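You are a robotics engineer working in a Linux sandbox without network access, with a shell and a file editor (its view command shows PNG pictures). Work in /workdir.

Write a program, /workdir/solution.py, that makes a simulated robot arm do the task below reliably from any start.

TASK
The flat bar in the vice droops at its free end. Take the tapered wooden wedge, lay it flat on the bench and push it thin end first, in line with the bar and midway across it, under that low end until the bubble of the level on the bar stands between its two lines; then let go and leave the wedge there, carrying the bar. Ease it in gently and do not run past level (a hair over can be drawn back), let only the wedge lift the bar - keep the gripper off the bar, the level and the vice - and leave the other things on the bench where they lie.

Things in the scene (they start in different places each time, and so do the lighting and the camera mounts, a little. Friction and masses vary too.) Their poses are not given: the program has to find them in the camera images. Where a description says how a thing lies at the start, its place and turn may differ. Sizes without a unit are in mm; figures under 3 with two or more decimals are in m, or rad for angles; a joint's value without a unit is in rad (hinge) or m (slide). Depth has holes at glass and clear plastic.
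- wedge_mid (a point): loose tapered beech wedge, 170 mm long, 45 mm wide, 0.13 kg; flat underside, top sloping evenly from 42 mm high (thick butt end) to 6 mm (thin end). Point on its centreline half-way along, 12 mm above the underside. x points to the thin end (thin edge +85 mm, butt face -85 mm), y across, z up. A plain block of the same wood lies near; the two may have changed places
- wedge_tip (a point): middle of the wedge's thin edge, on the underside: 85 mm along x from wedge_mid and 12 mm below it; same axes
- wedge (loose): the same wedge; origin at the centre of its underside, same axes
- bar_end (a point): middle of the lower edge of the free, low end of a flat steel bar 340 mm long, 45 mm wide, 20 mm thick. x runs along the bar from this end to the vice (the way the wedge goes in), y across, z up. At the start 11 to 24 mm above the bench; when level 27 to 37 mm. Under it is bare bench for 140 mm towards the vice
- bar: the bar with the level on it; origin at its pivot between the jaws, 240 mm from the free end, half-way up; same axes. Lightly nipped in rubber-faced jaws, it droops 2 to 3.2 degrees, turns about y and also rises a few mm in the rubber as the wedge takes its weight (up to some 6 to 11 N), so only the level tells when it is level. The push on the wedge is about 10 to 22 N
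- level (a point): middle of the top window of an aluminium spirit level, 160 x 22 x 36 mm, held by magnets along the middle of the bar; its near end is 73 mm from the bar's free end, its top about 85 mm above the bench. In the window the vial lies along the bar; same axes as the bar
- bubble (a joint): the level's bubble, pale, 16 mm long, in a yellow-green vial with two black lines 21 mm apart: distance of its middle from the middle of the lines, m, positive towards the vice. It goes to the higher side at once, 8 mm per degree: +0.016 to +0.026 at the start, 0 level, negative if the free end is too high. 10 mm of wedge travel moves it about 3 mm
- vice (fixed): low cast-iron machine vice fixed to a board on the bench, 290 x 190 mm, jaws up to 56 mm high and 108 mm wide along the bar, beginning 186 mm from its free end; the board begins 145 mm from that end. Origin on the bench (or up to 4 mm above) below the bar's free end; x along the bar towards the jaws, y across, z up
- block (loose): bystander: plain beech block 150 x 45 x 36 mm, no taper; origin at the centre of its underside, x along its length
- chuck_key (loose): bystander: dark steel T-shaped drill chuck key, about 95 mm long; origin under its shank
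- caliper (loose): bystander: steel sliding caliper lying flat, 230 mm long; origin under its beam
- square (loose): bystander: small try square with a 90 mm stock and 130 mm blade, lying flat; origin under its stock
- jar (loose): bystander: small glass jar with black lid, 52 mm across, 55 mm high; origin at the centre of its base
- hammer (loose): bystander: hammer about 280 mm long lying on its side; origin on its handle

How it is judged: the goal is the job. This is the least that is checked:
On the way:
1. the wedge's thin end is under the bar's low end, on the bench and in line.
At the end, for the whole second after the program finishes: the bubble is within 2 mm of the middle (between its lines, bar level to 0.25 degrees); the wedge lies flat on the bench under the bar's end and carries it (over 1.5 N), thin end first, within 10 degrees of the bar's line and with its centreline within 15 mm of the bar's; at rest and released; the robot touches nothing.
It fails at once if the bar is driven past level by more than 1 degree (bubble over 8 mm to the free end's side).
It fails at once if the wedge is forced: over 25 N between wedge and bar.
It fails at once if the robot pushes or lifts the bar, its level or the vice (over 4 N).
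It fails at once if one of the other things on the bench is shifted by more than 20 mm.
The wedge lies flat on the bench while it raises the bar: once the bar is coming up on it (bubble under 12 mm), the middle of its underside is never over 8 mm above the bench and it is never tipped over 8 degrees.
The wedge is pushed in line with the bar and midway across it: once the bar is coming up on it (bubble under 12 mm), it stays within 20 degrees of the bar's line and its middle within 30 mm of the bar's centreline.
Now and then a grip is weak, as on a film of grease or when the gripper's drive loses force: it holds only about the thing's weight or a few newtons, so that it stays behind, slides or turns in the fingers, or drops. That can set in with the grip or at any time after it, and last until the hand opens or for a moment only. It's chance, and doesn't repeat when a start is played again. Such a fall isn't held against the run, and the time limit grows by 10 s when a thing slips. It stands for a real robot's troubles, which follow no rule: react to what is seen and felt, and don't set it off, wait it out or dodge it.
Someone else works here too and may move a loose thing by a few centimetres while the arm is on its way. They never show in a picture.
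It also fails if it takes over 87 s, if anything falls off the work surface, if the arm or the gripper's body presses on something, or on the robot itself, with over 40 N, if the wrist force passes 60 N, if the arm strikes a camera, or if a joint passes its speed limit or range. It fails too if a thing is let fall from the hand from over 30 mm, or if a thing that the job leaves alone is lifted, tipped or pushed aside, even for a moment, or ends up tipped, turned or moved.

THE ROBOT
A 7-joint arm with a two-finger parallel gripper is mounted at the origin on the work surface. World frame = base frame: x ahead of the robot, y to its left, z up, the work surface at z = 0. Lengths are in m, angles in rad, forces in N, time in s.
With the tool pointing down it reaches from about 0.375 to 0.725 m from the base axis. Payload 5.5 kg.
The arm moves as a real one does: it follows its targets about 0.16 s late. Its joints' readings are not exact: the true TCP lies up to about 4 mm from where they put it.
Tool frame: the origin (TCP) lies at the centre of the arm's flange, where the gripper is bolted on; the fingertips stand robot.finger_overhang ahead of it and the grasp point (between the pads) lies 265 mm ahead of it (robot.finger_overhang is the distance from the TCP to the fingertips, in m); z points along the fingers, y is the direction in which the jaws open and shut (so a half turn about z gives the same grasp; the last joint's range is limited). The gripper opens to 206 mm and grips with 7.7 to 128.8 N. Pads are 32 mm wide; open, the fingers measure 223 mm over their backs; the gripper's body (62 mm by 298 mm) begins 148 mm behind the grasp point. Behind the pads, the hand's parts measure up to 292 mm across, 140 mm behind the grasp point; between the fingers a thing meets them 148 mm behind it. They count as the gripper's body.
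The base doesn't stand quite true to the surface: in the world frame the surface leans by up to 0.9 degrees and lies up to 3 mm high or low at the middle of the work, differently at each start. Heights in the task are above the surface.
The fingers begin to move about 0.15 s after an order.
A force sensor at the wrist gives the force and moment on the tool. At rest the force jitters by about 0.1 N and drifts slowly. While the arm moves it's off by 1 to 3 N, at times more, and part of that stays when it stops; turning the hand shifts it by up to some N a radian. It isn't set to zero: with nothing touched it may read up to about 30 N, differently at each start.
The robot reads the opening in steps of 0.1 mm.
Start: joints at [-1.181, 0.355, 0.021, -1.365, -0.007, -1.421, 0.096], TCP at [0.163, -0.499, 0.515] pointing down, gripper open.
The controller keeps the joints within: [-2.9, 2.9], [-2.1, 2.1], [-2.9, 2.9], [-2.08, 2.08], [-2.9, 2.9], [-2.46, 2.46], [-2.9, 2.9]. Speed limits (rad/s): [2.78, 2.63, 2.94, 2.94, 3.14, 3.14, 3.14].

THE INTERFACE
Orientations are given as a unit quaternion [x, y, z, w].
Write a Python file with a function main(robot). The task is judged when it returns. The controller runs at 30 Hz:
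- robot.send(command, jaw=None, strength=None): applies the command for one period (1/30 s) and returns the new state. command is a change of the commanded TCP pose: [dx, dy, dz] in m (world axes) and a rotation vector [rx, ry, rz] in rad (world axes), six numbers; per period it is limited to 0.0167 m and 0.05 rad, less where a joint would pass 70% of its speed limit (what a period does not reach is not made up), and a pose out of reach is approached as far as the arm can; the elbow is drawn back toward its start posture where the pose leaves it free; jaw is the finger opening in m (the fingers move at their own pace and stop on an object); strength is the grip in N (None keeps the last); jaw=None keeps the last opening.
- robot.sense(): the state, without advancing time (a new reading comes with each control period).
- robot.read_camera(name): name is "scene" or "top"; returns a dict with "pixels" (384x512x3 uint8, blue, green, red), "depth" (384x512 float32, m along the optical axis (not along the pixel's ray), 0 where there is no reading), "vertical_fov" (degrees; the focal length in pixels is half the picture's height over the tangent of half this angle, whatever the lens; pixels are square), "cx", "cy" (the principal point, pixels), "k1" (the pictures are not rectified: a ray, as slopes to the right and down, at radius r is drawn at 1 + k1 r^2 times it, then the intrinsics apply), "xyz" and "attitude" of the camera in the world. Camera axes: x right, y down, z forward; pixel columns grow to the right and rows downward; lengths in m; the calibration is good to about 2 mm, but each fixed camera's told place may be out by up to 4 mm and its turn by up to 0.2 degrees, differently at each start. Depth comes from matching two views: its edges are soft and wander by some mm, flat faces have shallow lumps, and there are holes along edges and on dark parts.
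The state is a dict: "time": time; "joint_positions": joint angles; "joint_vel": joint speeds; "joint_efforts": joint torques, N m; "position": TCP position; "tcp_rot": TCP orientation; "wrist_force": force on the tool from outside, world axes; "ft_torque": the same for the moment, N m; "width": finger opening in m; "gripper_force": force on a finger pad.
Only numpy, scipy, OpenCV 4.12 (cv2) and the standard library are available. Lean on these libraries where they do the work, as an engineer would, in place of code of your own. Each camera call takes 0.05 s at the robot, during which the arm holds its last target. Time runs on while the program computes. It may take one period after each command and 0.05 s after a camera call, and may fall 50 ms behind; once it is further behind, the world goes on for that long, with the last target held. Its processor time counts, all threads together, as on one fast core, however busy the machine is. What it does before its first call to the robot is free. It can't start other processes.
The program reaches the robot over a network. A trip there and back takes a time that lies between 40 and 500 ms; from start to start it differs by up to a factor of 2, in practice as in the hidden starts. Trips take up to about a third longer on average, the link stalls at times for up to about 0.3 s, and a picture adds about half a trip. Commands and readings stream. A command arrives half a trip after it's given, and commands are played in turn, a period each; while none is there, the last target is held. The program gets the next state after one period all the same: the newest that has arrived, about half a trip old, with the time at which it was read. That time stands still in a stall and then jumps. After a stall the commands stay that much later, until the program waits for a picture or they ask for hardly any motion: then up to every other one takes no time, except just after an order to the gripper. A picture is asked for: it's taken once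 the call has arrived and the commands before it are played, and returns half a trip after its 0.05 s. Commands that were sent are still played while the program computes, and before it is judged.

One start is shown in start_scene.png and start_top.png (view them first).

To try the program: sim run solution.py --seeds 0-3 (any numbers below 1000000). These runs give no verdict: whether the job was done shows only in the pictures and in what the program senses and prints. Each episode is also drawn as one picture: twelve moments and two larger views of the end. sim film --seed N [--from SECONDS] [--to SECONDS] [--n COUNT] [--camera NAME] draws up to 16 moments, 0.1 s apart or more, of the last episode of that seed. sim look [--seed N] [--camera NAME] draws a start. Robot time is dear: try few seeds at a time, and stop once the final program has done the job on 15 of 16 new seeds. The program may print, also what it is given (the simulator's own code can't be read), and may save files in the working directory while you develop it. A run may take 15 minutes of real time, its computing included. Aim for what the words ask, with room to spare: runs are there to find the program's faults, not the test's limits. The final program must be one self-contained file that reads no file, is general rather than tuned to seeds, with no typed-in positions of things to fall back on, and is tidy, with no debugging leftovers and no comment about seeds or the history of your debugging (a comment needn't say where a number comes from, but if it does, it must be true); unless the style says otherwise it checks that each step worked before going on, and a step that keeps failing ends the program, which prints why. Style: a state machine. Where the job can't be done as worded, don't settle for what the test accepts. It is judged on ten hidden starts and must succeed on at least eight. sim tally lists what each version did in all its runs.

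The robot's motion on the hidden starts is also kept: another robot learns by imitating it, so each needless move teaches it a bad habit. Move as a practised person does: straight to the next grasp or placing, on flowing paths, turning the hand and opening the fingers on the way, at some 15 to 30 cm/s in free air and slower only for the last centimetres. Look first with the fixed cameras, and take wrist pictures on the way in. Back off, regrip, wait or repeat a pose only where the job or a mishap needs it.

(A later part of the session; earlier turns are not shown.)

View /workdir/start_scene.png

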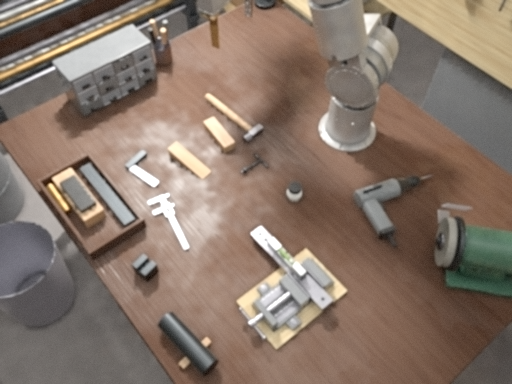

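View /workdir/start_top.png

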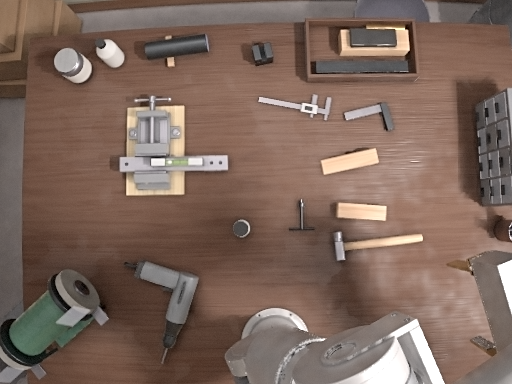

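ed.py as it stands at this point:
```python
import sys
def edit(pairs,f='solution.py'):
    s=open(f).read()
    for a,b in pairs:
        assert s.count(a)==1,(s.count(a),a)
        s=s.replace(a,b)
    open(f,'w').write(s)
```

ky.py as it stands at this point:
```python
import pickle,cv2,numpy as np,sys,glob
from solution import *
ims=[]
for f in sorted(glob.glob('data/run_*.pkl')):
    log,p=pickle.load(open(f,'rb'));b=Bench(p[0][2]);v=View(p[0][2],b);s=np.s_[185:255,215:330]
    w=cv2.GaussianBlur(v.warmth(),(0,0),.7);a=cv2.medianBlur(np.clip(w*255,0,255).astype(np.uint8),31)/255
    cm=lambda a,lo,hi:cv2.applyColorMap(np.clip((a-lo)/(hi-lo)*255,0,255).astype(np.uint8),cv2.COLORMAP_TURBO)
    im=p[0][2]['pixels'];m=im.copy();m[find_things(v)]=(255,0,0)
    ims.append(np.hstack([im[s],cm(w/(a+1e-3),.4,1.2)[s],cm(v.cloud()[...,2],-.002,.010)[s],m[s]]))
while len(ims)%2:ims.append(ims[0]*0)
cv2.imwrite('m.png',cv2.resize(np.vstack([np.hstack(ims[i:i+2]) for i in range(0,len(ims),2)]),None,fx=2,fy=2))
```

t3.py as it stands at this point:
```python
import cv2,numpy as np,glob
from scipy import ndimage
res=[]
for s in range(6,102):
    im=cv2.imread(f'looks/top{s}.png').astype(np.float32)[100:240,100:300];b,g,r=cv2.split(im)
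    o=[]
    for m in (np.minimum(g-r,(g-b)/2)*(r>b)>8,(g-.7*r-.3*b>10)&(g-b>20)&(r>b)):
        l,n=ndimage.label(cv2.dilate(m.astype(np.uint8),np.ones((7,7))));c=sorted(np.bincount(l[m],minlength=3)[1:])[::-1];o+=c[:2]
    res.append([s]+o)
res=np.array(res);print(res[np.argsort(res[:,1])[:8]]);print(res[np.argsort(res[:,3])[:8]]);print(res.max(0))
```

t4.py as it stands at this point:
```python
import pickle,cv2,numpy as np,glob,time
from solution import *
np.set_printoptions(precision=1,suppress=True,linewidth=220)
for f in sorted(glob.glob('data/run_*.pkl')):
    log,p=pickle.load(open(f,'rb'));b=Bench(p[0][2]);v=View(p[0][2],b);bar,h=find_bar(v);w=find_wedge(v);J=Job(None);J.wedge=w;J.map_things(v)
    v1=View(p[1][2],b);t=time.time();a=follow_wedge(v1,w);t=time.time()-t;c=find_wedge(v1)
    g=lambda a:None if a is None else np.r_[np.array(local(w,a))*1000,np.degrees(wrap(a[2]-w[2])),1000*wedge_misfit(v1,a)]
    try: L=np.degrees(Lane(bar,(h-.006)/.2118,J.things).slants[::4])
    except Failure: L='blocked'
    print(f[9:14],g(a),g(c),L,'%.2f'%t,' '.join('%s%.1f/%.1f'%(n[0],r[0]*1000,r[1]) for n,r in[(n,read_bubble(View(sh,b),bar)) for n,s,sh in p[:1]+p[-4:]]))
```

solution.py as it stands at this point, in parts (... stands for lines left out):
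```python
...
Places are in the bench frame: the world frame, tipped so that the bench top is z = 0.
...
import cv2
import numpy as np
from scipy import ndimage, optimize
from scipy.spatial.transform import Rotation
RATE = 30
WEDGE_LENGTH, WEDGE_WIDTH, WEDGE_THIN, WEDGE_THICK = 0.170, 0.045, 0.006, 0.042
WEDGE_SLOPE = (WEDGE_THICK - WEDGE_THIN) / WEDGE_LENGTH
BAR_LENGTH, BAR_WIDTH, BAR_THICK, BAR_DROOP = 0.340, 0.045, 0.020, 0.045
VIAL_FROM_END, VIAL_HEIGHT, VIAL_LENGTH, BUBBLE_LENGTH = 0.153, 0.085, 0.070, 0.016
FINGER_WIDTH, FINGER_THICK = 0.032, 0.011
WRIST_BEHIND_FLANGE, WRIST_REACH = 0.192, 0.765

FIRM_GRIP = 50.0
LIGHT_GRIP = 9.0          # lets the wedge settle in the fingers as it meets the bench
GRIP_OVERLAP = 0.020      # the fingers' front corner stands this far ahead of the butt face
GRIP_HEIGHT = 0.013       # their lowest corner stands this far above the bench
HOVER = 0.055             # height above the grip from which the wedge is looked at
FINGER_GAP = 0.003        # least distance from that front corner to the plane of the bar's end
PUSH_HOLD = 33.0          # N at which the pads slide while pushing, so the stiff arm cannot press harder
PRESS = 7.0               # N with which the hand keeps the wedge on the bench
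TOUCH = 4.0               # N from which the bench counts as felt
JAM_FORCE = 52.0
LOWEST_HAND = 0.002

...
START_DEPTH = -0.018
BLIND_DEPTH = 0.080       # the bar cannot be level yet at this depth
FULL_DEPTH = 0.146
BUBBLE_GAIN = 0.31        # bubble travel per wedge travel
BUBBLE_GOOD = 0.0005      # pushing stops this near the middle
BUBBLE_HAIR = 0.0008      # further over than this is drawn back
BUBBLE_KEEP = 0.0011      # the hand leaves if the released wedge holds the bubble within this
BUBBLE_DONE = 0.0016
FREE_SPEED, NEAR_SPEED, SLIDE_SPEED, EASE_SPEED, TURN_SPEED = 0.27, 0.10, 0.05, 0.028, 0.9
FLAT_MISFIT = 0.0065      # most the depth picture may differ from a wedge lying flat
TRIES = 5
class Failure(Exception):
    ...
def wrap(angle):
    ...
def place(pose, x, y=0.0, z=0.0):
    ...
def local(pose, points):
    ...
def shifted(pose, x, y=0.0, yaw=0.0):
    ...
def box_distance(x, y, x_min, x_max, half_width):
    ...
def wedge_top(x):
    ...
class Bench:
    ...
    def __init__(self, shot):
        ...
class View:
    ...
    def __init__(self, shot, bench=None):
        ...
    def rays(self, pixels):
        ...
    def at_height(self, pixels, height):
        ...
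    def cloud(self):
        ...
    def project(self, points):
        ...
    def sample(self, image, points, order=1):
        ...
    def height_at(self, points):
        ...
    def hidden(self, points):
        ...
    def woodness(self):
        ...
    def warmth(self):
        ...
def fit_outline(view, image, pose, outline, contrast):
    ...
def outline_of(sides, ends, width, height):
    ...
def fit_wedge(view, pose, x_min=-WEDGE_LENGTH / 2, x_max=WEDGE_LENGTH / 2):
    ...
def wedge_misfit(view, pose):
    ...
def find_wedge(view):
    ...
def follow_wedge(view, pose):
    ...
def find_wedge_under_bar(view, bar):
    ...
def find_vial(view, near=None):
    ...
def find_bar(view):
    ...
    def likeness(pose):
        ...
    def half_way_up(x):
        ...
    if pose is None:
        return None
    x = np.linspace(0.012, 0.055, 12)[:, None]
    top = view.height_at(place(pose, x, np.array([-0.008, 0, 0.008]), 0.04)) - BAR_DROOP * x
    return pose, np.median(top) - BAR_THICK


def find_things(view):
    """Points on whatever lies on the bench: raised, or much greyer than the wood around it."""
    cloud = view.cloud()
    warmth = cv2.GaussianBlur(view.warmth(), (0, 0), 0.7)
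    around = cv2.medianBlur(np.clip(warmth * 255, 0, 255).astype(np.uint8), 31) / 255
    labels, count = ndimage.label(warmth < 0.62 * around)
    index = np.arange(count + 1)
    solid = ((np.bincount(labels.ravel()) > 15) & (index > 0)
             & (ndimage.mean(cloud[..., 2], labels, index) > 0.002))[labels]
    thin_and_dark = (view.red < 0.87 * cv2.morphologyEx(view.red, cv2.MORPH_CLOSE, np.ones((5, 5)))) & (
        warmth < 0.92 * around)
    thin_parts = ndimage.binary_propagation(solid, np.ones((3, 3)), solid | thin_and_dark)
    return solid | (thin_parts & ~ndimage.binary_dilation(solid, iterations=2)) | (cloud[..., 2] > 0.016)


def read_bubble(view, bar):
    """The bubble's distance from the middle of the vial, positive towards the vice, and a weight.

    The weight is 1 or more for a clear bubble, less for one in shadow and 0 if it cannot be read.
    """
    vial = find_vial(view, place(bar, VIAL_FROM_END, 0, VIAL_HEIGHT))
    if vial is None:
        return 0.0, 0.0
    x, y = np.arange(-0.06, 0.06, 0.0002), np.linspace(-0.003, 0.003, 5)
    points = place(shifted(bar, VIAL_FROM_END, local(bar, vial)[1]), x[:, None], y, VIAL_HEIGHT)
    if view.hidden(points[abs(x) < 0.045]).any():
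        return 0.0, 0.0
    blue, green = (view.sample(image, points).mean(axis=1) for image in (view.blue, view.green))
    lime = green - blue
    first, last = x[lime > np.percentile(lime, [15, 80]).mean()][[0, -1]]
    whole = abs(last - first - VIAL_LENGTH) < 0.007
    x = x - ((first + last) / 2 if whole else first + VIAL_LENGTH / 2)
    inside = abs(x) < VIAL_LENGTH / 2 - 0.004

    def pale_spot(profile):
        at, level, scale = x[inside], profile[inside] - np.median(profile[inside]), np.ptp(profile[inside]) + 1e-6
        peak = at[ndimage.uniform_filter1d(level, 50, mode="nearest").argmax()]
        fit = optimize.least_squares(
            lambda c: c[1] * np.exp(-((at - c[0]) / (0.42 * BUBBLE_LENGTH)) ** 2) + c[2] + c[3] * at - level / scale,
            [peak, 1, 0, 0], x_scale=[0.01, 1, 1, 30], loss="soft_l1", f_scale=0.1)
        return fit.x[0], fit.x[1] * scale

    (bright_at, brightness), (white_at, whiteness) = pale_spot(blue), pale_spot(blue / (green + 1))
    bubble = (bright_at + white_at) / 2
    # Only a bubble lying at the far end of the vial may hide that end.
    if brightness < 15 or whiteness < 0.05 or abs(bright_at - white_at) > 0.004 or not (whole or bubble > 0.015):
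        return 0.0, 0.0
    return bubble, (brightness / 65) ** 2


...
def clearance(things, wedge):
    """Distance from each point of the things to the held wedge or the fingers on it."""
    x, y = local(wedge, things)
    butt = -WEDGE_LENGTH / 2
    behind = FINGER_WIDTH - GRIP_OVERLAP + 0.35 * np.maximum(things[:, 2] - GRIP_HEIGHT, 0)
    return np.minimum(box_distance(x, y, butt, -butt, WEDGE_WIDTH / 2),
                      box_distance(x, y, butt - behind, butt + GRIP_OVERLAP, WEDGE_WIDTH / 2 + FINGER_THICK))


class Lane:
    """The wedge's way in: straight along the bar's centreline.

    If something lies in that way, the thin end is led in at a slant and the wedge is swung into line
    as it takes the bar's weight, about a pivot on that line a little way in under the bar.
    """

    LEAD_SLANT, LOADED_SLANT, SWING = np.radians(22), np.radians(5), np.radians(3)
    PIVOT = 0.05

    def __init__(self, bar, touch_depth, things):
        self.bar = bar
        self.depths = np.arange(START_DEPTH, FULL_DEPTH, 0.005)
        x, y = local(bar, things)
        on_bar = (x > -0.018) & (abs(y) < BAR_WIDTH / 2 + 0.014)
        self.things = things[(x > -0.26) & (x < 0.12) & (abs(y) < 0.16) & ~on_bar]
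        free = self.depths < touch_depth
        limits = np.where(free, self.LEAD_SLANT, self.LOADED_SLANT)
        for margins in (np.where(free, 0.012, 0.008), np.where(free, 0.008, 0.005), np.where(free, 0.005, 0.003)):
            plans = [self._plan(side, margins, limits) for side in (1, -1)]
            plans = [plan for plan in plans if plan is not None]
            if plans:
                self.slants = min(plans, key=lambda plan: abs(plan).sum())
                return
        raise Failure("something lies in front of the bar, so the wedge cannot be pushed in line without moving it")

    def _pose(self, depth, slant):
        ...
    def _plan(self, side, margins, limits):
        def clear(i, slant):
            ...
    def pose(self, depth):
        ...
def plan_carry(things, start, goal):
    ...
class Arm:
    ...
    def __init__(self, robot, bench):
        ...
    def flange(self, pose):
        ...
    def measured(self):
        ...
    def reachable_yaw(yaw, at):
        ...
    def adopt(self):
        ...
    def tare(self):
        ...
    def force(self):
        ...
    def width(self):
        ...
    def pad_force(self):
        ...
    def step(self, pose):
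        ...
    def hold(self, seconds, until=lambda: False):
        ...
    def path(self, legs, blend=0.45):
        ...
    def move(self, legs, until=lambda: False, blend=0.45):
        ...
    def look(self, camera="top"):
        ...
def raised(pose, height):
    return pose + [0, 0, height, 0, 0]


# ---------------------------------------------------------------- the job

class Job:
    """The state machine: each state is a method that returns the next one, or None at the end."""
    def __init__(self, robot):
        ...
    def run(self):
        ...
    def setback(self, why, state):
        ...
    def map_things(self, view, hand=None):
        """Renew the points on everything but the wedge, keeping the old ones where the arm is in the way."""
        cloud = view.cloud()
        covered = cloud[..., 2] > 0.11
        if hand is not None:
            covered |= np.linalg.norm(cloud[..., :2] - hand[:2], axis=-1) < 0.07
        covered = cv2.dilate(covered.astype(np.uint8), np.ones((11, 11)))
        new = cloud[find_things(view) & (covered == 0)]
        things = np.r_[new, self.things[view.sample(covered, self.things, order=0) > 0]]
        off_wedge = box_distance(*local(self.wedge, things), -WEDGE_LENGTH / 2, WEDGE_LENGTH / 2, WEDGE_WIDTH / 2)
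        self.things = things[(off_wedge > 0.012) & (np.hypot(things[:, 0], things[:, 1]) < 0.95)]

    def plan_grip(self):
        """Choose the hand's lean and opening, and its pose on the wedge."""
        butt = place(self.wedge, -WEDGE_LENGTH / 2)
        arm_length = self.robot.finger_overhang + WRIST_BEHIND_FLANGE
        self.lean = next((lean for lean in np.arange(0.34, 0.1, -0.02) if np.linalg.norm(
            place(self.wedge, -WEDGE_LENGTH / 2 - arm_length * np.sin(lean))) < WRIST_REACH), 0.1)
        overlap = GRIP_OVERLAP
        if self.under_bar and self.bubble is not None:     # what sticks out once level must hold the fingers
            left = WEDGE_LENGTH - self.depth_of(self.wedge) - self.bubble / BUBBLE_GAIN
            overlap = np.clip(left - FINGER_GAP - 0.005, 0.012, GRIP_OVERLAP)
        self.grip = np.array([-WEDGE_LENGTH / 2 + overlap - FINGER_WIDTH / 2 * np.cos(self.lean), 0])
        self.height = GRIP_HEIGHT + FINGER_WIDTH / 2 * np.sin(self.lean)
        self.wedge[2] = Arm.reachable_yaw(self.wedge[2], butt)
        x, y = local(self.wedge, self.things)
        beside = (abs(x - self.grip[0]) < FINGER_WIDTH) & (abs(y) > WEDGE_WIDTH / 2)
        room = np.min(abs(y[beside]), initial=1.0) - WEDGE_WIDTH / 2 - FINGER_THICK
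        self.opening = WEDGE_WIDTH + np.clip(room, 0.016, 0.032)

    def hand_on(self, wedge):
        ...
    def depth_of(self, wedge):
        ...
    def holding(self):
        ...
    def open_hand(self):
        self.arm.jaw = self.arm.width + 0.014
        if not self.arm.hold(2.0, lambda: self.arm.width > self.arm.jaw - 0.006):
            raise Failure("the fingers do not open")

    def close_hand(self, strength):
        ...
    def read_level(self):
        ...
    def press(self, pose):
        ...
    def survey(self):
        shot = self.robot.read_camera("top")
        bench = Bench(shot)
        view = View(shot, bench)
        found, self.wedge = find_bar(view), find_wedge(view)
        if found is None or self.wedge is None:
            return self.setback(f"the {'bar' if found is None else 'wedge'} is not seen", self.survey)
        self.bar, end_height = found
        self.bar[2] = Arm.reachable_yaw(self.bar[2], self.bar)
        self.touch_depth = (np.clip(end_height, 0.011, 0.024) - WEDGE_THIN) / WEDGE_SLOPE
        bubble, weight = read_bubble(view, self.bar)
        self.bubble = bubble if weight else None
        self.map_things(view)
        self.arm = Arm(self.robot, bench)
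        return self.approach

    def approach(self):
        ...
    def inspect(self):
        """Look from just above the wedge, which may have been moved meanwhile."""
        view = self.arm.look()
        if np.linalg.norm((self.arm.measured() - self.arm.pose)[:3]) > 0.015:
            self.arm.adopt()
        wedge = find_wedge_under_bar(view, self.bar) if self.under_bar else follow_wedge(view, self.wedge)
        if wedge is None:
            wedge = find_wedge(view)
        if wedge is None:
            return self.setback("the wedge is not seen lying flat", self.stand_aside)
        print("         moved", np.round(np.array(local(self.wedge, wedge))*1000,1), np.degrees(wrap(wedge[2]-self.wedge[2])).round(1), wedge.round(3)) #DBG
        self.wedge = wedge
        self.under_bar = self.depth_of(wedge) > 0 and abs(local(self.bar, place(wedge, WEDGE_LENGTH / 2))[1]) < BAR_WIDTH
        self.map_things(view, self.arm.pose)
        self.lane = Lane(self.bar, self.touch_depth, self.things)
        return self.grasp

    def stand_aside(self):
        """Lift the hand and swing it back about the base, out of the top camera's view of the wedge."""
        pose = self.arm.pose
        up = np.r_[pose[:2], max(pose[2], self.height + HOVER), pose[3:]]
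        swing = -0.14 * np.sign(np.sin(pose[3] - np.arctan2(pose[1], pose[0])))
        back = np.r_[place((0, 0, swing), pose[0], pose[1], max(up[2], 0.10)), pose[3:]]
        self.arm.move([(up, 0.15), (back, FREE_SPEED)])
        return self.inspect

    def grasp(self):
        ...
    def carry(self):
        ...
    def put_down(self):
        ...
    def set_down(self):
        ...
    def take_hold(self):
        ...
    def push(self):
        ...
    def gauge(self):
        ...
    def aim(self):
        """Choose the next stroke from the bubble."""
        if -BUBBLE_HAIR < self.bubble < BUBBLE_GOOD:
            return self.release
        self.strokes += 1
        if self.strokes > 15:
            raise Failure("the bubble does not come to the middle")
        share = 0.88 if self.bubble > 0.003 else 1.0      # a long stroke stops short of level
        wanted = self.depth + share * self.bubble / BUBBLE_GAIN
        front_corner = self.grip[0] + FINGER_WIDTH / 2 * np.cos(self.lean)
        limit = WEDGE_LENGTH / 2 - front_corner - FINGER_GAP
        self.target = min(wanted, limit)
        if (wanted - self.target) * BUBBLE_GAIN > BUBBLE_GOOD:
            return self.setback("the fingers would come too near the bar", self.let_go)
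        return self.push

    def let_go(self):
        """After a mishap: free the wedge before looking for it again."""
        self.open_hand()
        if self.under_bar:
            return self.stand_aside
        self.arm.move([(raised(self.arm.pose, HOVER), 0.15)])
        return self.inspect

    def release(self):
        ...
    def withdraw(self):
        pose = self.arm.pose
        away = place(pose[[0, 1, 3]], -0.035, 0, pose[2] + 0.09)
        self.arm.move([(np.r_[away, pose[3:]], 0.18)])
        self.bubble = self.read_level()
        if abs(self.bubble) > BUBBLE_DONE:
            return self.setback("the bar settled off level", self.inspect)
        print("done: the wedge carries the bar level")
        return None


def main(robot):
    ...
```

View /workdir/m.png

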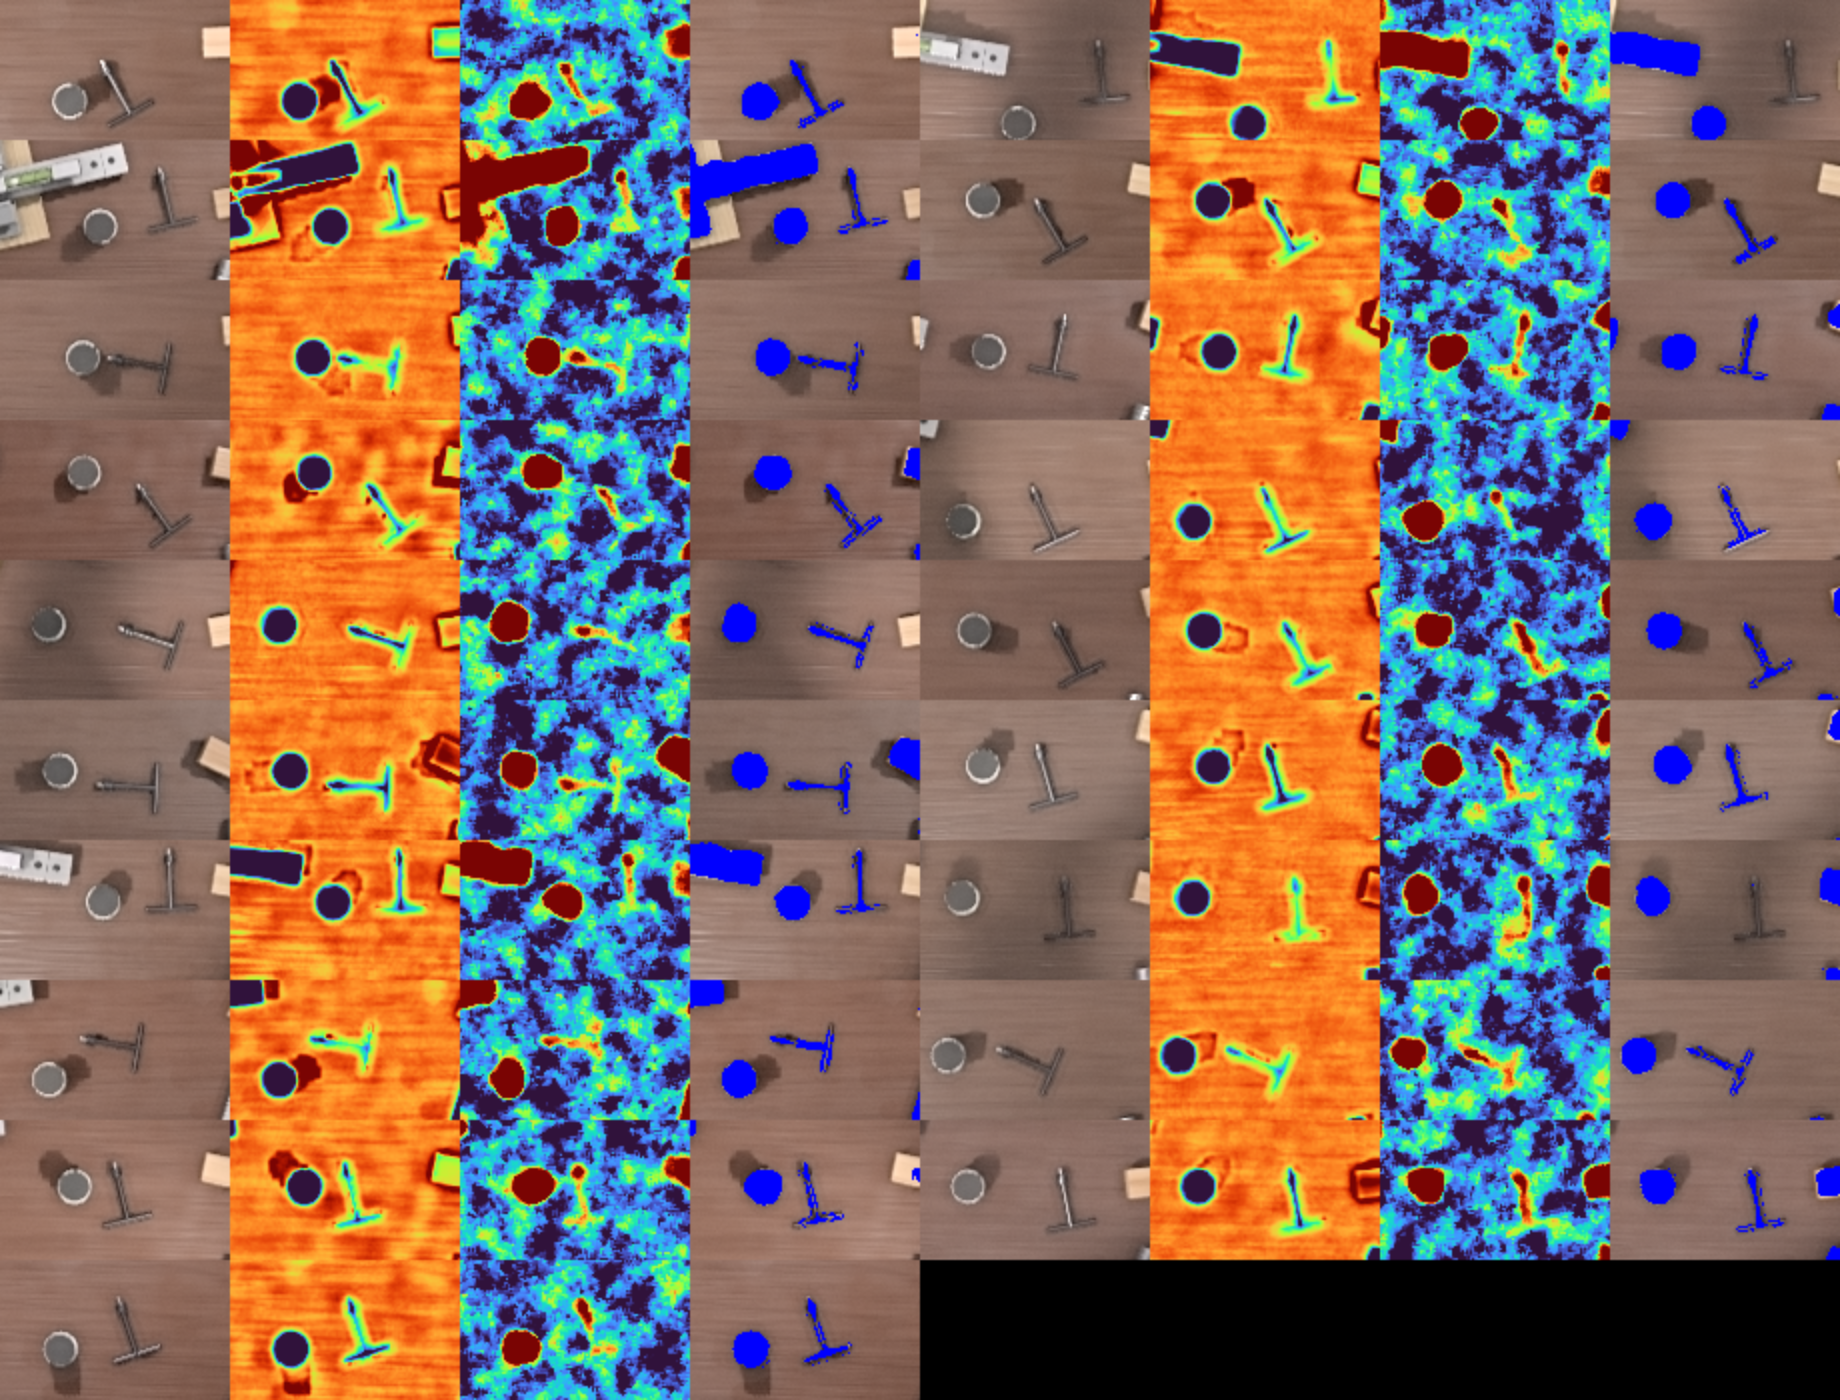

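```bash
cd /workdir; python3 - <<'E'
s=open('solution.py').read()
i=s.index('def find_things');j=s.index('def read_bubble')
s=s[:i]+'''def find_things(view):
    """Mask of whatever lies on the bench: raised, or greyer than the wood around it."""
    def share(image):
        image = cv2.GaussianBlur(image, (0, 0), 0.7)
        return image / (cv2.medianBlur(np.clip(image, 0, 255).astype(np.uint8), 31) + 0.5)

    # A shadow lowers only the first of these and glare only the second.
    colour = np.maximum(share(2 * (view.red - view.blue)), share(255 * view.warmth()))
    half_way = (1 + cv2.erode(colour, np.ones((5, 5)))) / 2
    labels, count = ndimage.label(colour < np.minimum(half_way, 0.84), np.ones((3, 3)))
    height, index = view.cloud()[..., 2], np.arange(count + 1)
    real = (index > 0) & (np.bincount(labels.ravel()) > 12) & (ndimage.mean(height, labels, index) > 0.001)
    return real[labels] | (height > 0.016)


'''+s[j:]
open('solution.py','w').write(s)
from ed import edit
edit([
('''        self.arm.jaw = self.arm.width + 0.014
        if not self.arm.hold(2.0, lambda: self.arm.width > self.arm.jaw - 0.006):
''','''        """Open just enough to free the wedge, and least where something stands beside the fingers."""
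        arm = self.arm
        room = np.min(clearance(self.things, shifted(arm.pose[[0, 1, 3]], *-self.grip)), initial=1.0)
        arm.jaw = arm.width + np.clip(2 * room, 0.008, 0.014)
        if not arm.hold(2.0, lambda: arm.width > arm.jaw - 0.004):
'''),
('''        self.things = things[(off_wedge > 0.012) & (np.hypot(things[:, 0], things[:, 1]) < 0.95)]
''','''        off_bar = box_distance(*local(self.bar, things), 0, BAR_LENGTH, BAR_WIDTH / 2)
        self.things = things[(off_wedge > 0.012) & (off_bar > 0.014) & (np.hypot(things[:, 0], things[:, 1]) < 0.95)]
'''),
('Renew the points on everything but the wedge, keeping the old ones where the arm is in the way.','Renew the points on all but the wedge and the bar, keeping the old ones where the arm is in the way.'),
('''        on_bar = (x > -0.018) & (abs(y) < BAR_WIDTH / 2 + 0.014)
''',''),
(' & (abs(y) < 0.16) & ~on_bar]',' & (abs(y) < 0.16)]'),
])
E
python3 ky.py; cat > t5.py <<'E'
import cv2,numpy as np
from solution import *
ims=[]
for s in range(6,102,2):
    im=cv2.imread(f'looks/top{s}.png');v=View.__new__(View);v.blue,v.green,v.red=cv2.split(im.astype(np.float32));v._cloud=np.full(im.shape,.002,np.float32)
    m=find_things(v);im[m]=(255,0,0);ims.append(im[90:260,170:400])
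cv2.imwrite('m2.png',np.vstack([np.hstack(ims[i:i+8]) for i in range(0,48,8)]))
E
python3 t5.py
```

View /workdir/m.png

View /workdir/m2.png

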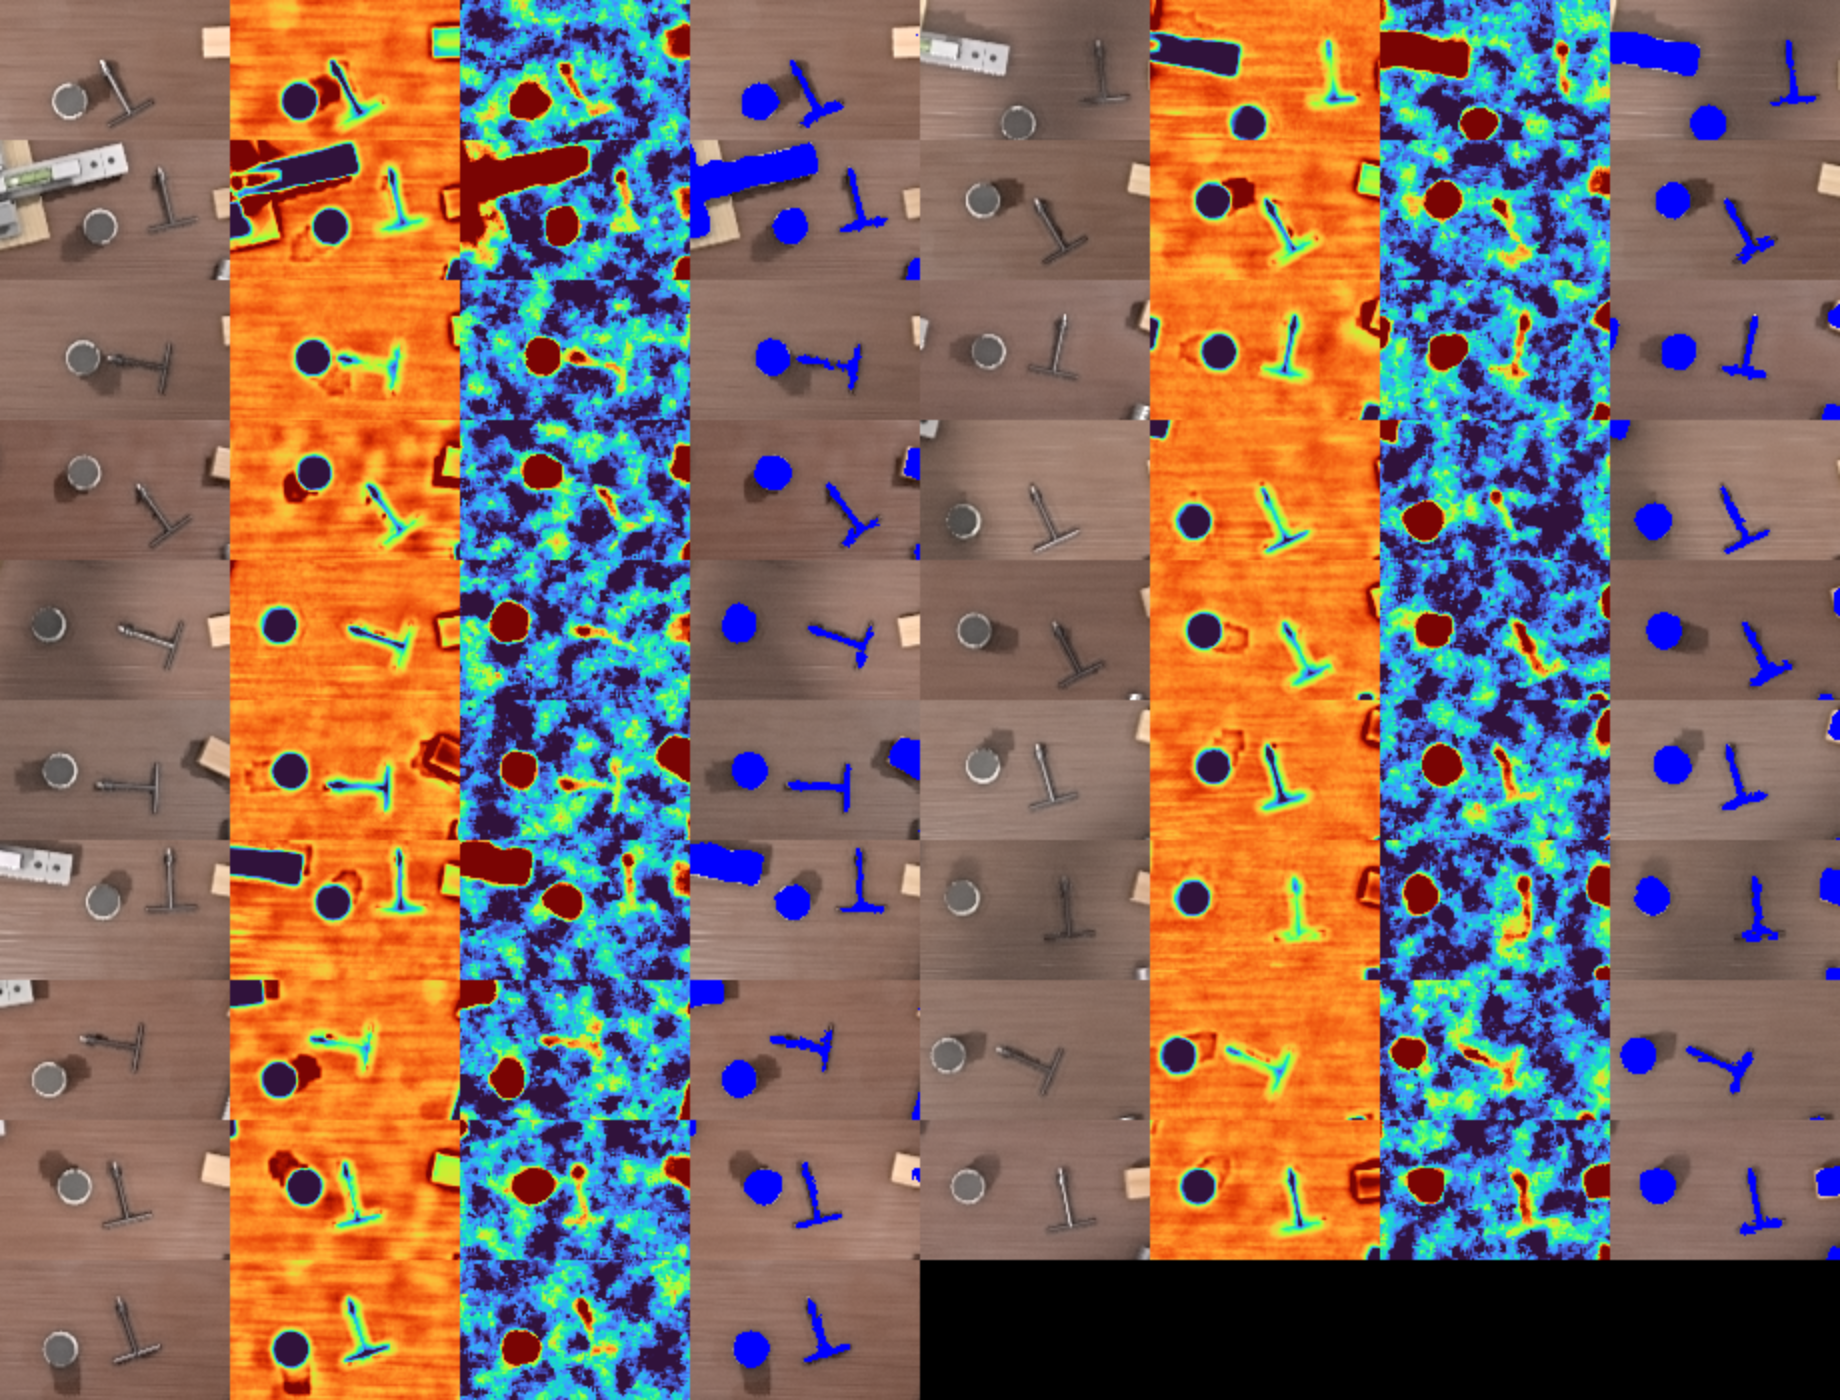

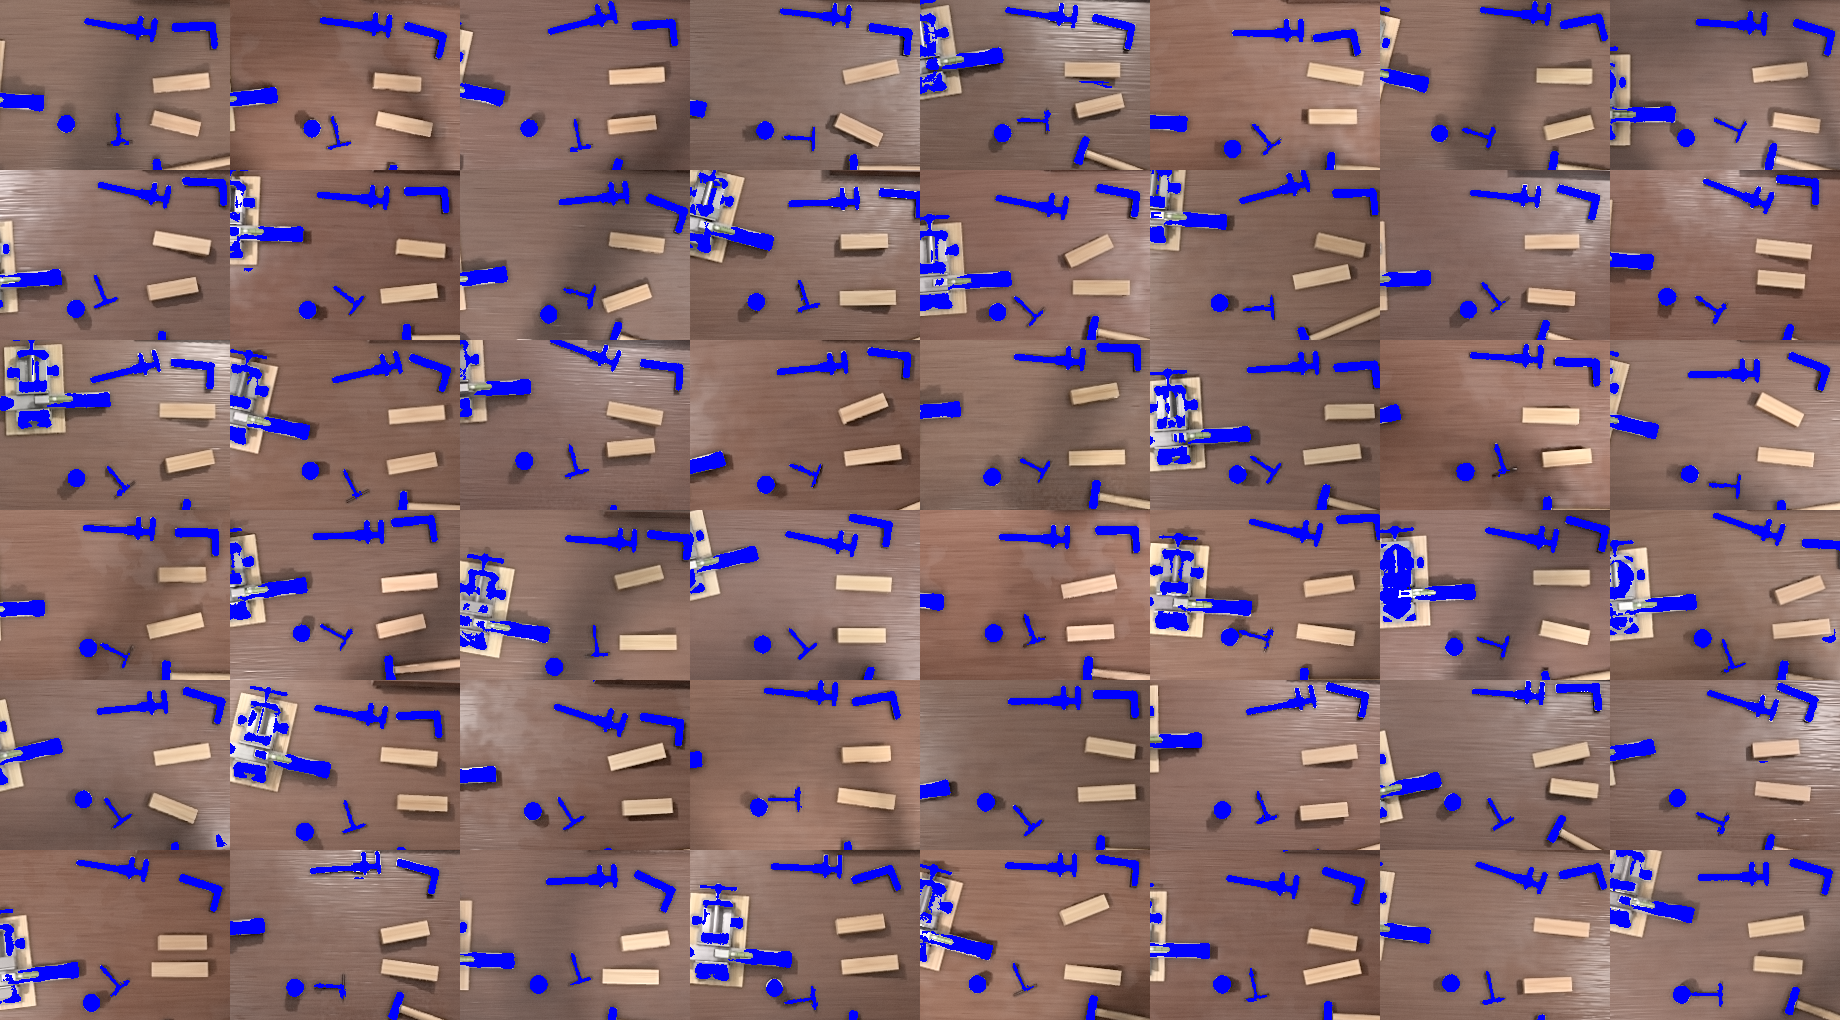

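```bash
cd /workdir; python3 - <<'E'
import pickle,numpy as np,glob
for f in sorted(glob.glob('data/run_*.pkl')):
    log,p=pickle.load(open(f,'rb'));F=np.array([s['wrist_force'] for c,j,s in log])-p[0][1]['wrist_force'];n=np.linalg.norm(F,axis=1);i=n.argmax()
    print(f[9:14],n[i].round(),F[i].round(),log[i][2]['time'],round(log[i][2]['gripper_force'],1))
E
cat > e1.py <<'E'
from ed import edit
edit([
('FINGER_GAP = 0.003 ','FINGER_GAP = 0.008 '),
('np.radians(22), np.radians(5)','np.radians(22), np.radians(6)'),
('left - FINGER_GAP - 0.005','left - FINGER_GAP - 0.003'),
('''        self.arm = Arm(self.robot, bench)
''','''        self.lane = Lane(self.bar, self.touch_depth, self.things)
        self.arm = Arm(self.robot, bench)
'''),
('''        self.under_bar = self.depth_of(wedge) > 0 and abs(local(self.bar, place(wedge, WEDGE_LENGTH / 2))[1]) < BAR_WIDTH
        self.map_things(view, self.arm.pose)
        self.lane = Lane(self.bar, self.touch_depth, self.things)
''','''        depth, aside = local(self.bar, place(wedge, WEDGE_LENGTH / 2))
        self.under_bar = depth > -0.006 and abs(aside) < BAR_WIDTH      # too near the bar to be lifted
        if not self.under_bar:
            self.map_things(view, self.arm.pose)
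            self.lane = Lane(self.bar, self.touch_depth, self.things)
'''),
('''        pose = self.arm.pose
        up = np.r_[pose[:2], max(pose[2], self.height + HOVER), pose[3:]]
        swing = -0.14 * np.sign(np.sin(pose[3] - np.arctan2(pose[1], pose[0])))
        back = np.r_[place((0, 0, swing), pose[0], pose[1], max(up[2], 0.10)), pose[3:]]
''','''        up = drawn_up(self.arm.pose, max(self.height + HOVER - self.arm.pose[2], 0))
        swing = -0.12 * np.sign(np.sin(up[3] - np.arctan2(up[1], up[0])))
        back = np.r_[place((0, 0, swing), up[0], up[1], max(up[2], 0.10)), up[3:]]
'''),
('''        self.arm.move([(raised(self.arm.pose, HOVER), 0.15)])
''','''        self.arm.move([(drawn_up(self.arm.pose, HOVER), 0.15)])
'''),
('''        pose = self.arm.pose
        away = place(pose[[0, 1, 3]], -0.035, 0, pose[2] + 0.09)
        self.arm.move([(np.r_[away, pose[3:]], 0.18)])
''','''        self.arm.move([(drawn_up(self.arm.pose, 0.09), 0.18)])
'''),
('''    return pose + [0, 0, height, 0, 0]
''','''    return pose + [0, 0, height, 0, 0]


def drawn_up(pose, height):
    """The hand pose raised along the fingers, which thus sweep no new ground."""
    return np.r_[place(pose[[0, 1, 3]], -height * np.tan(pose[4]), 0, pose[2] + height), pose[3:]]
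'''),
('''        wanted = self.depth + share * self.bubble / BUBBLE_GAIN
''','''        wanted = max(self.depth + share * self.bubble / BUBBLE_GAIN, BLIND_DEPTH)
'''),
])
E
python3 e1.py
cat > fault.txt <<'E'

_main2 = main
def main(robot):
    import sys
    mode = int(abs(robot.read_camera('top')['xyz']).sum()*1e6%1e5)
    plan = {10057:('push',1,0,None),52311:('push',2,10,None),48498:('push',2,8,22),35403:('push',1,55,None),31270:('carry',1,30,None)}[mode]
    print('FAULT',plan)
    st={'n':0,'tick':None,'on':False,'fake':0}
    orig=getattr(Job,plan[0])
    def w(self):
        st['n']+=1
        if st['n']==plan[1]: st['tick']=0
        return orig(self)
    w.__name__=plan[0]; setattr(Job,plan[0],w)
    class F:
        finger_overhang=robot.finger_overhang
        def fix(s,r):
            if st['fake']>0 and plan[0]=='push': r=dict(r,width=.0449,gripper_force=16.)
            return r
        def sense(s): return s.fix(robot.sense())
        def read_camera(s,n): return robot.read_camera(n)
        def send(s,c,jaw=None,strength=None):
            if st['tick'] is not None:
                if st['tick']==plan[2]: st['on']=True
                if st['tick']==plan[3]: st['on']=False
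                st['tick']+=1
            if jaw: st['on']=False; st['fake']=0
            st['fake']=25 if st['on'] else st['fake']-1
            if st['on']: jaw=.047
            return s.fix(robot.send(c,jaw=jaw,strength=strength))
    _main2(F())
E
cat solution.py wrap.txt fault.txt > devf.py; sim run devf.py --seeds 0,1,2,3,5 | grep -v -E ' s  (aim|survey|approach|gauge)|drawn|^ +\['
```

```text
10057 39.0 [  0. -11.  37.] 8.125 17.5
11348 4.0 [-3. -2.  1.] 0.9917 0.0
18372 30.0 [-2. -6. 29.] 9.4 14.4
31270 46.0 [-8.  2. 46.] 4.9667 49.9
35403 33.0 [-1. -9. 32.] 9.1917 16.3
36482 5.0 [ 4.  2. -1.] 2.75 0.0
36930 4.0 [ 1. -1.  4.] 1.9833 0.0
39548 36.0 [-3. -9. 34.] 18.8417 17.6
45032 33.0 [ -4. -11.  31.] 13.6833 16.2
48498 34.0 [ -2. -10.  32.] 9.1167 16.1
51257 32.0 [ 0. -8. 31.] 15.95 14.7
52311 33.0 [ 2. -9. 32.] 10.4667 17.1
56695 3.0 [-2.  0.  2.] 1.2833 0.0
63089 33.0 [  2. -10.  31.] 10.7083 15.2
64714 33.0 [ 1. -8. 32.] 9.3833 16.5
77628 35.0 [-3. -8. 34.] 8.9167 15.6
78059 35.0 [-7.  6. 34.] 5.175 50.0
80195 32.0 [-1. -7. 32.] 9.8333 15.1
84119 33.0 [-2. -9. 32.] 9.3833 16.3
seed 0: ran (27.47 s, 0.33 s of it while the program computed)
  peaks (forces smoothed over 0.04 s; joint_speed as a share of its limit): {'wrist_N': 33.8, 'joint_speed': 0.18}
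  printed:
    FAULT ('push', 1, 0, None)
      2.7 s  inspect
             moved [ 0.9 -0.3] 0.3 [ 0.45  -0.244  1.596]
      3.1 s  grasp
      4.8 s  carry
             carry 0.02 0.34 0.077 [-5. -5. -5. -5. -0. -0. -0. -0. -0.] 0.04345263033981874
      6.6 s  set_down
             down -3.1333333333333333 -1.505943081755369 [-1.3 -1.9 16.7]
             grip [-0.0821  0.0018] 0.0033572173325454495
      7.8 s  push
             bubble +20.2 mm
             depth 0.08 0.02066547691779251 [ 0.   0.3 -0.5] [-0.      0.0009 -0.      0.0022  0.    ] -0.0023 0.0164
             the fingers slid along the wedge
     11.5 s  let_go
     11.9 s  stand_aside
     13.1 s  inspect
             moved [10.3 -7.9] 1.6 [ 0.571 -0.094  1.268]
     13.5 s  grasp
     15.2 s  carry
             carry 0.02 0.34 0.061 [-5. -5. -5. -5. -0. -0. -0. -0. -0.] 0.04345263033981874
     16.4 s  set_down
             down 0.5999999999999999 2.5591308361707297 [-2.  -1.  17.8]
             grip [-0.0812  0.0015] 0.0044046899883186125
     17.1 s  push
             bubble +8.9 mm
             depth 0.08 0.02020130164010888 [-2.9 -8.6 20.4] [ 0.0006 -0.0006  0.0002  0.0052 -0.0023] -0.0 0.0178
     20.8 s  push
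             bubble +0.6 mm
             depth 0.10516832802471297 0.00886611555416025 [-0.2 -8.3 11.7] [ 0.0003  0.0006 -0.0016  0.0056 -0.0012] 0.0 0.0174
     22.6 s  push
             bubble -0.0 mm
             depth 0.1071607740391496 0.0006176582644753531 [-1.3 -8.2 12. ] [ 0.0001  0.0005 -0.0018  0.0054 -0.0013] 0.0 0.0174
     23.5 s  release
             bubble -0.1 mm
     24.4 s  withdraw
             bubble -0.1 mm
    done: the wedge carries the bar level
    key 10057
seed 1: ran (32.83 s, 0.28 s of it while the program computed)
  peaks (forces smoothed over 0.04 s; joint_speed as a share of its limit): {'wrist_N': 33.38, 'joint_speed': 0.18}
  printed:
    FAULT ('push', 2, 10, None)
      3.2 s  inspect
             moved [ 0.  -0.8] 0.9 [ 0.554 -0.233  1.609]
      3.8 s  grasp
      5.5 s  carry
             carry 0.02 0.34 0.077 [0. 0. 0. 0. 0. 0. 0. 0. 0.] 0.036950627609334805
             the grip has gone weak
      5.9 s  put_down
      6.6 s  let_go
      8.0 s  inspect
             moved [1.5 2.2] 0.2 [ 0.551 -0.224  1.616]
      8.5 s  grasp
     10.3 s  carry
             carry 0.02 0.34 0.077 [0. 0. 0. 0. 0. 0. 0. 0. 0.] 0.036950627609334805
     13.1 s  set_down
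             down -5.000000000000001 -4.223106282158726 [-1.2 -4.8 17. ]
             grip [-0.0824 -0.0026] 0.002612094974693131
     14.6 s  push
             bubble +10.1 mm
             depth 0.08 0.02357956113719547 [-1.3 -2.2 -4.6] [ 0.0002 -0.     -0.0004 -0.     -0.0002] 0.0016 0.0128
     18.4 s  push
             bubble +9.3 mm
             depth 0.11158912230882051 0.011127986267879954 [ 0.  -2.   0.3] [-0.0001 -0.0003  0.0003 -0.0011 -0.0004] -0.0006 0.0128
             the fingers slid along the wedge
     20.6 s  let_go
     21.1 s  stand_aside
     22.2 s  inspect
             moved [98.2 -1.2] -0.9 [0.49  0.234 1.778]
     22.7 s  grasp
     24.4 s  take_hold
             bubble +9.1 mm
     25.5 s  push
             bubble +1.9 mm
             depth 0.10834993552607333 0.009107071067936845 [  3.3 -10.8  24.5] [ 0.0012 -0.0032 -0.0011 -0.0009 -0.0031] -0.0 0.018
     27.4 s  push
             bubble -0.1 mm
             depth 0.11436029486328728 0.0018632113945363216 [  3.8 -12.2  26.6] [ 0.0007 -0.0024 -0.0021 -0.0002 -0.002 ] -0.0001 0.0179
     28.5 s  release
             bubble -0.3 mm
     29.5 s  withdraw
             bubble -0.2 mm
    done: the wedge carries the bar level
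    key 52311
seed 2: ran (21.6 s, 0.19 s of it while the program computed)
  peaks (forces smoothed over 0.04 s; joint_speed as a share of its limit): {'wrist_N': 32.48, 'joint_speed': 0.27}; upsets: ['wedge was moved 19 mm at 2.9 s']
  printed:
    FAULT ('push', 2, 8, 22)
      3.2 s  inspect
             moved [ -7.3 -17.6] -0.2 [ 0.604 -0.257  1.455]
      3.7 s  grasp
      5.5 s  carry
             carry 0.02 0.34 0.077 [0. 0. 0. 0. 0. 0. 0. 0. 0.] 0.06491448493331972
      7.6 s  set_down
             down -3.666666666666665 -2.296245428367084 [-3.2 -3.3 18.4]
             grip [-0.0822  0.0038] 0.002635782566841908
      8.9 s  push
             bubble +13.7 mm
             depth 0.08 0.020901313317971834 [-0.9 -3.4 -2. ] [-0.0017 -0.0004 -0.0029 -0.0006 -0.001 ] 0.0005 0.0132
     12.3 s  push
             bubble +6.2 mm
             depth 0.11980364806193791 0.014021739658182675 [ 0.6 -9.  13.2] [ 0.0014 -0.0025  0.0006 -0.0006 -0.0029] 0.0 0.0138
     14.7 s  push
             bubble +1.1 mm
             depth 0.13750757160538726 0.006236609430078751 [ 0. -9.  7.] [ 0.0006 -0.0024  0.0002 -0.0006 -0.0031] 0.0 0.0139
     16.3 s  push
             bubble -0.0 mm
             depth 0.1411111947613406 0.0011171231783455352 [-0.6 -9.8  9. ] [ 0.0003 -0.0025  0.0001 -0.0009 -0.0032] -0.0 0.0139
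     17.3 s  release
             bubble +0.0 mm
     18.2 s  withdraw
             bubble -0.3 mm
    done: the wedge carries the bar level
    key 48498
seed 3: ran (26.54 s, 0.2 s of it while the program computed)
  peaks (forces smoothed over 0.04 s; joint_speed as a share of its limit): {'wrist_N': 32.78, 'joint_speed': 0.17}; upsets: ['wedge was moved 25 mm at 1.9 s']
  printed:
    FAULT ('push', 1, 55, None)
      2.7 s  inspect
             moved [23.4 10.2] 0.2 [ 0.416 -0.231  1.689]
      3.1 s  grasp
      4.9 s  carry
             carry 0.07034133967757225 0.34 0.077 [0. 0. 0. 0. 0. 0. 0. 0. 0.] 0.04550808925598556
      7.8 s  set_down
             down -2.8666666666666667 -1.6830806640886973 [-2.7 -2.4 17.8]
             grip [-0.0801 -0.0009] 0.0024515065267682067
      9.0 s  push
             bubble +23.5 mm
             depth 0.08 0.023832353982359174 [0.4 1.3 1.3] [-0.0002  0.      0.0001 -0.0002 -0.0002] -0.0015 0.0133
             the fingers slid along the wedge
     13.6 s  let_go
     14.1 s  stand_aside
     15.3 s  inspect
             moved [67.2  0.7] 0.5 [0.594 0.035 1.616]
     15.6 s  grasp
     17.4 s  take_hold
             bubble +23.1 mm
     18.3 s  push
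             bubble +2.0 mm
             depth 0.11490626115819856 0.023145477697844606 [ 1.  -7.4  7.3] [-0.0014 -0.0015 -0.0037 -0.0004 -0.0005] 0.0 0.0165
     21.5 s  push
             bubble -0.2 mm
             depth 0.12137943506324976 0.002006683910565871 [ 0.9 -7.3  7.1] [-0.0014 -0.0017 -0.0037 -0.0005 -0.0007] 0.0 0.0165
     22.6 s  release
             bubble +0.1 mm
     23.4 s  withdraw
             bubble +0.1 mm
    done: the wedge carries the bar level
    key 35403
seed 5: stopped at 6.91 s: the force at the wrist passed 60 N (6.91 s, 0.23 s of it while the program computed)
  peaks (forces smoothed over 0.04 s; joint_speed as a share of its limit): {'wrist_N': 66.24, 'joint_speed': 0.23}
  printed:
    FAULT ('carry', 1, 30, None)
      2.6 s  inspect
             moved [ 0. -0.] -0.1 [ 0.424 -0.253  1.338]
      3.1 s  grasp
      4.8 s  carry
             carry 0.02 0.34 0.077 [0. 0. 0. 0. 0. 0. 0. 0. 0.] 0.05674244985723437
             the grip has gone weak
      6.2 s  put_down
    key 31270
5 run
```

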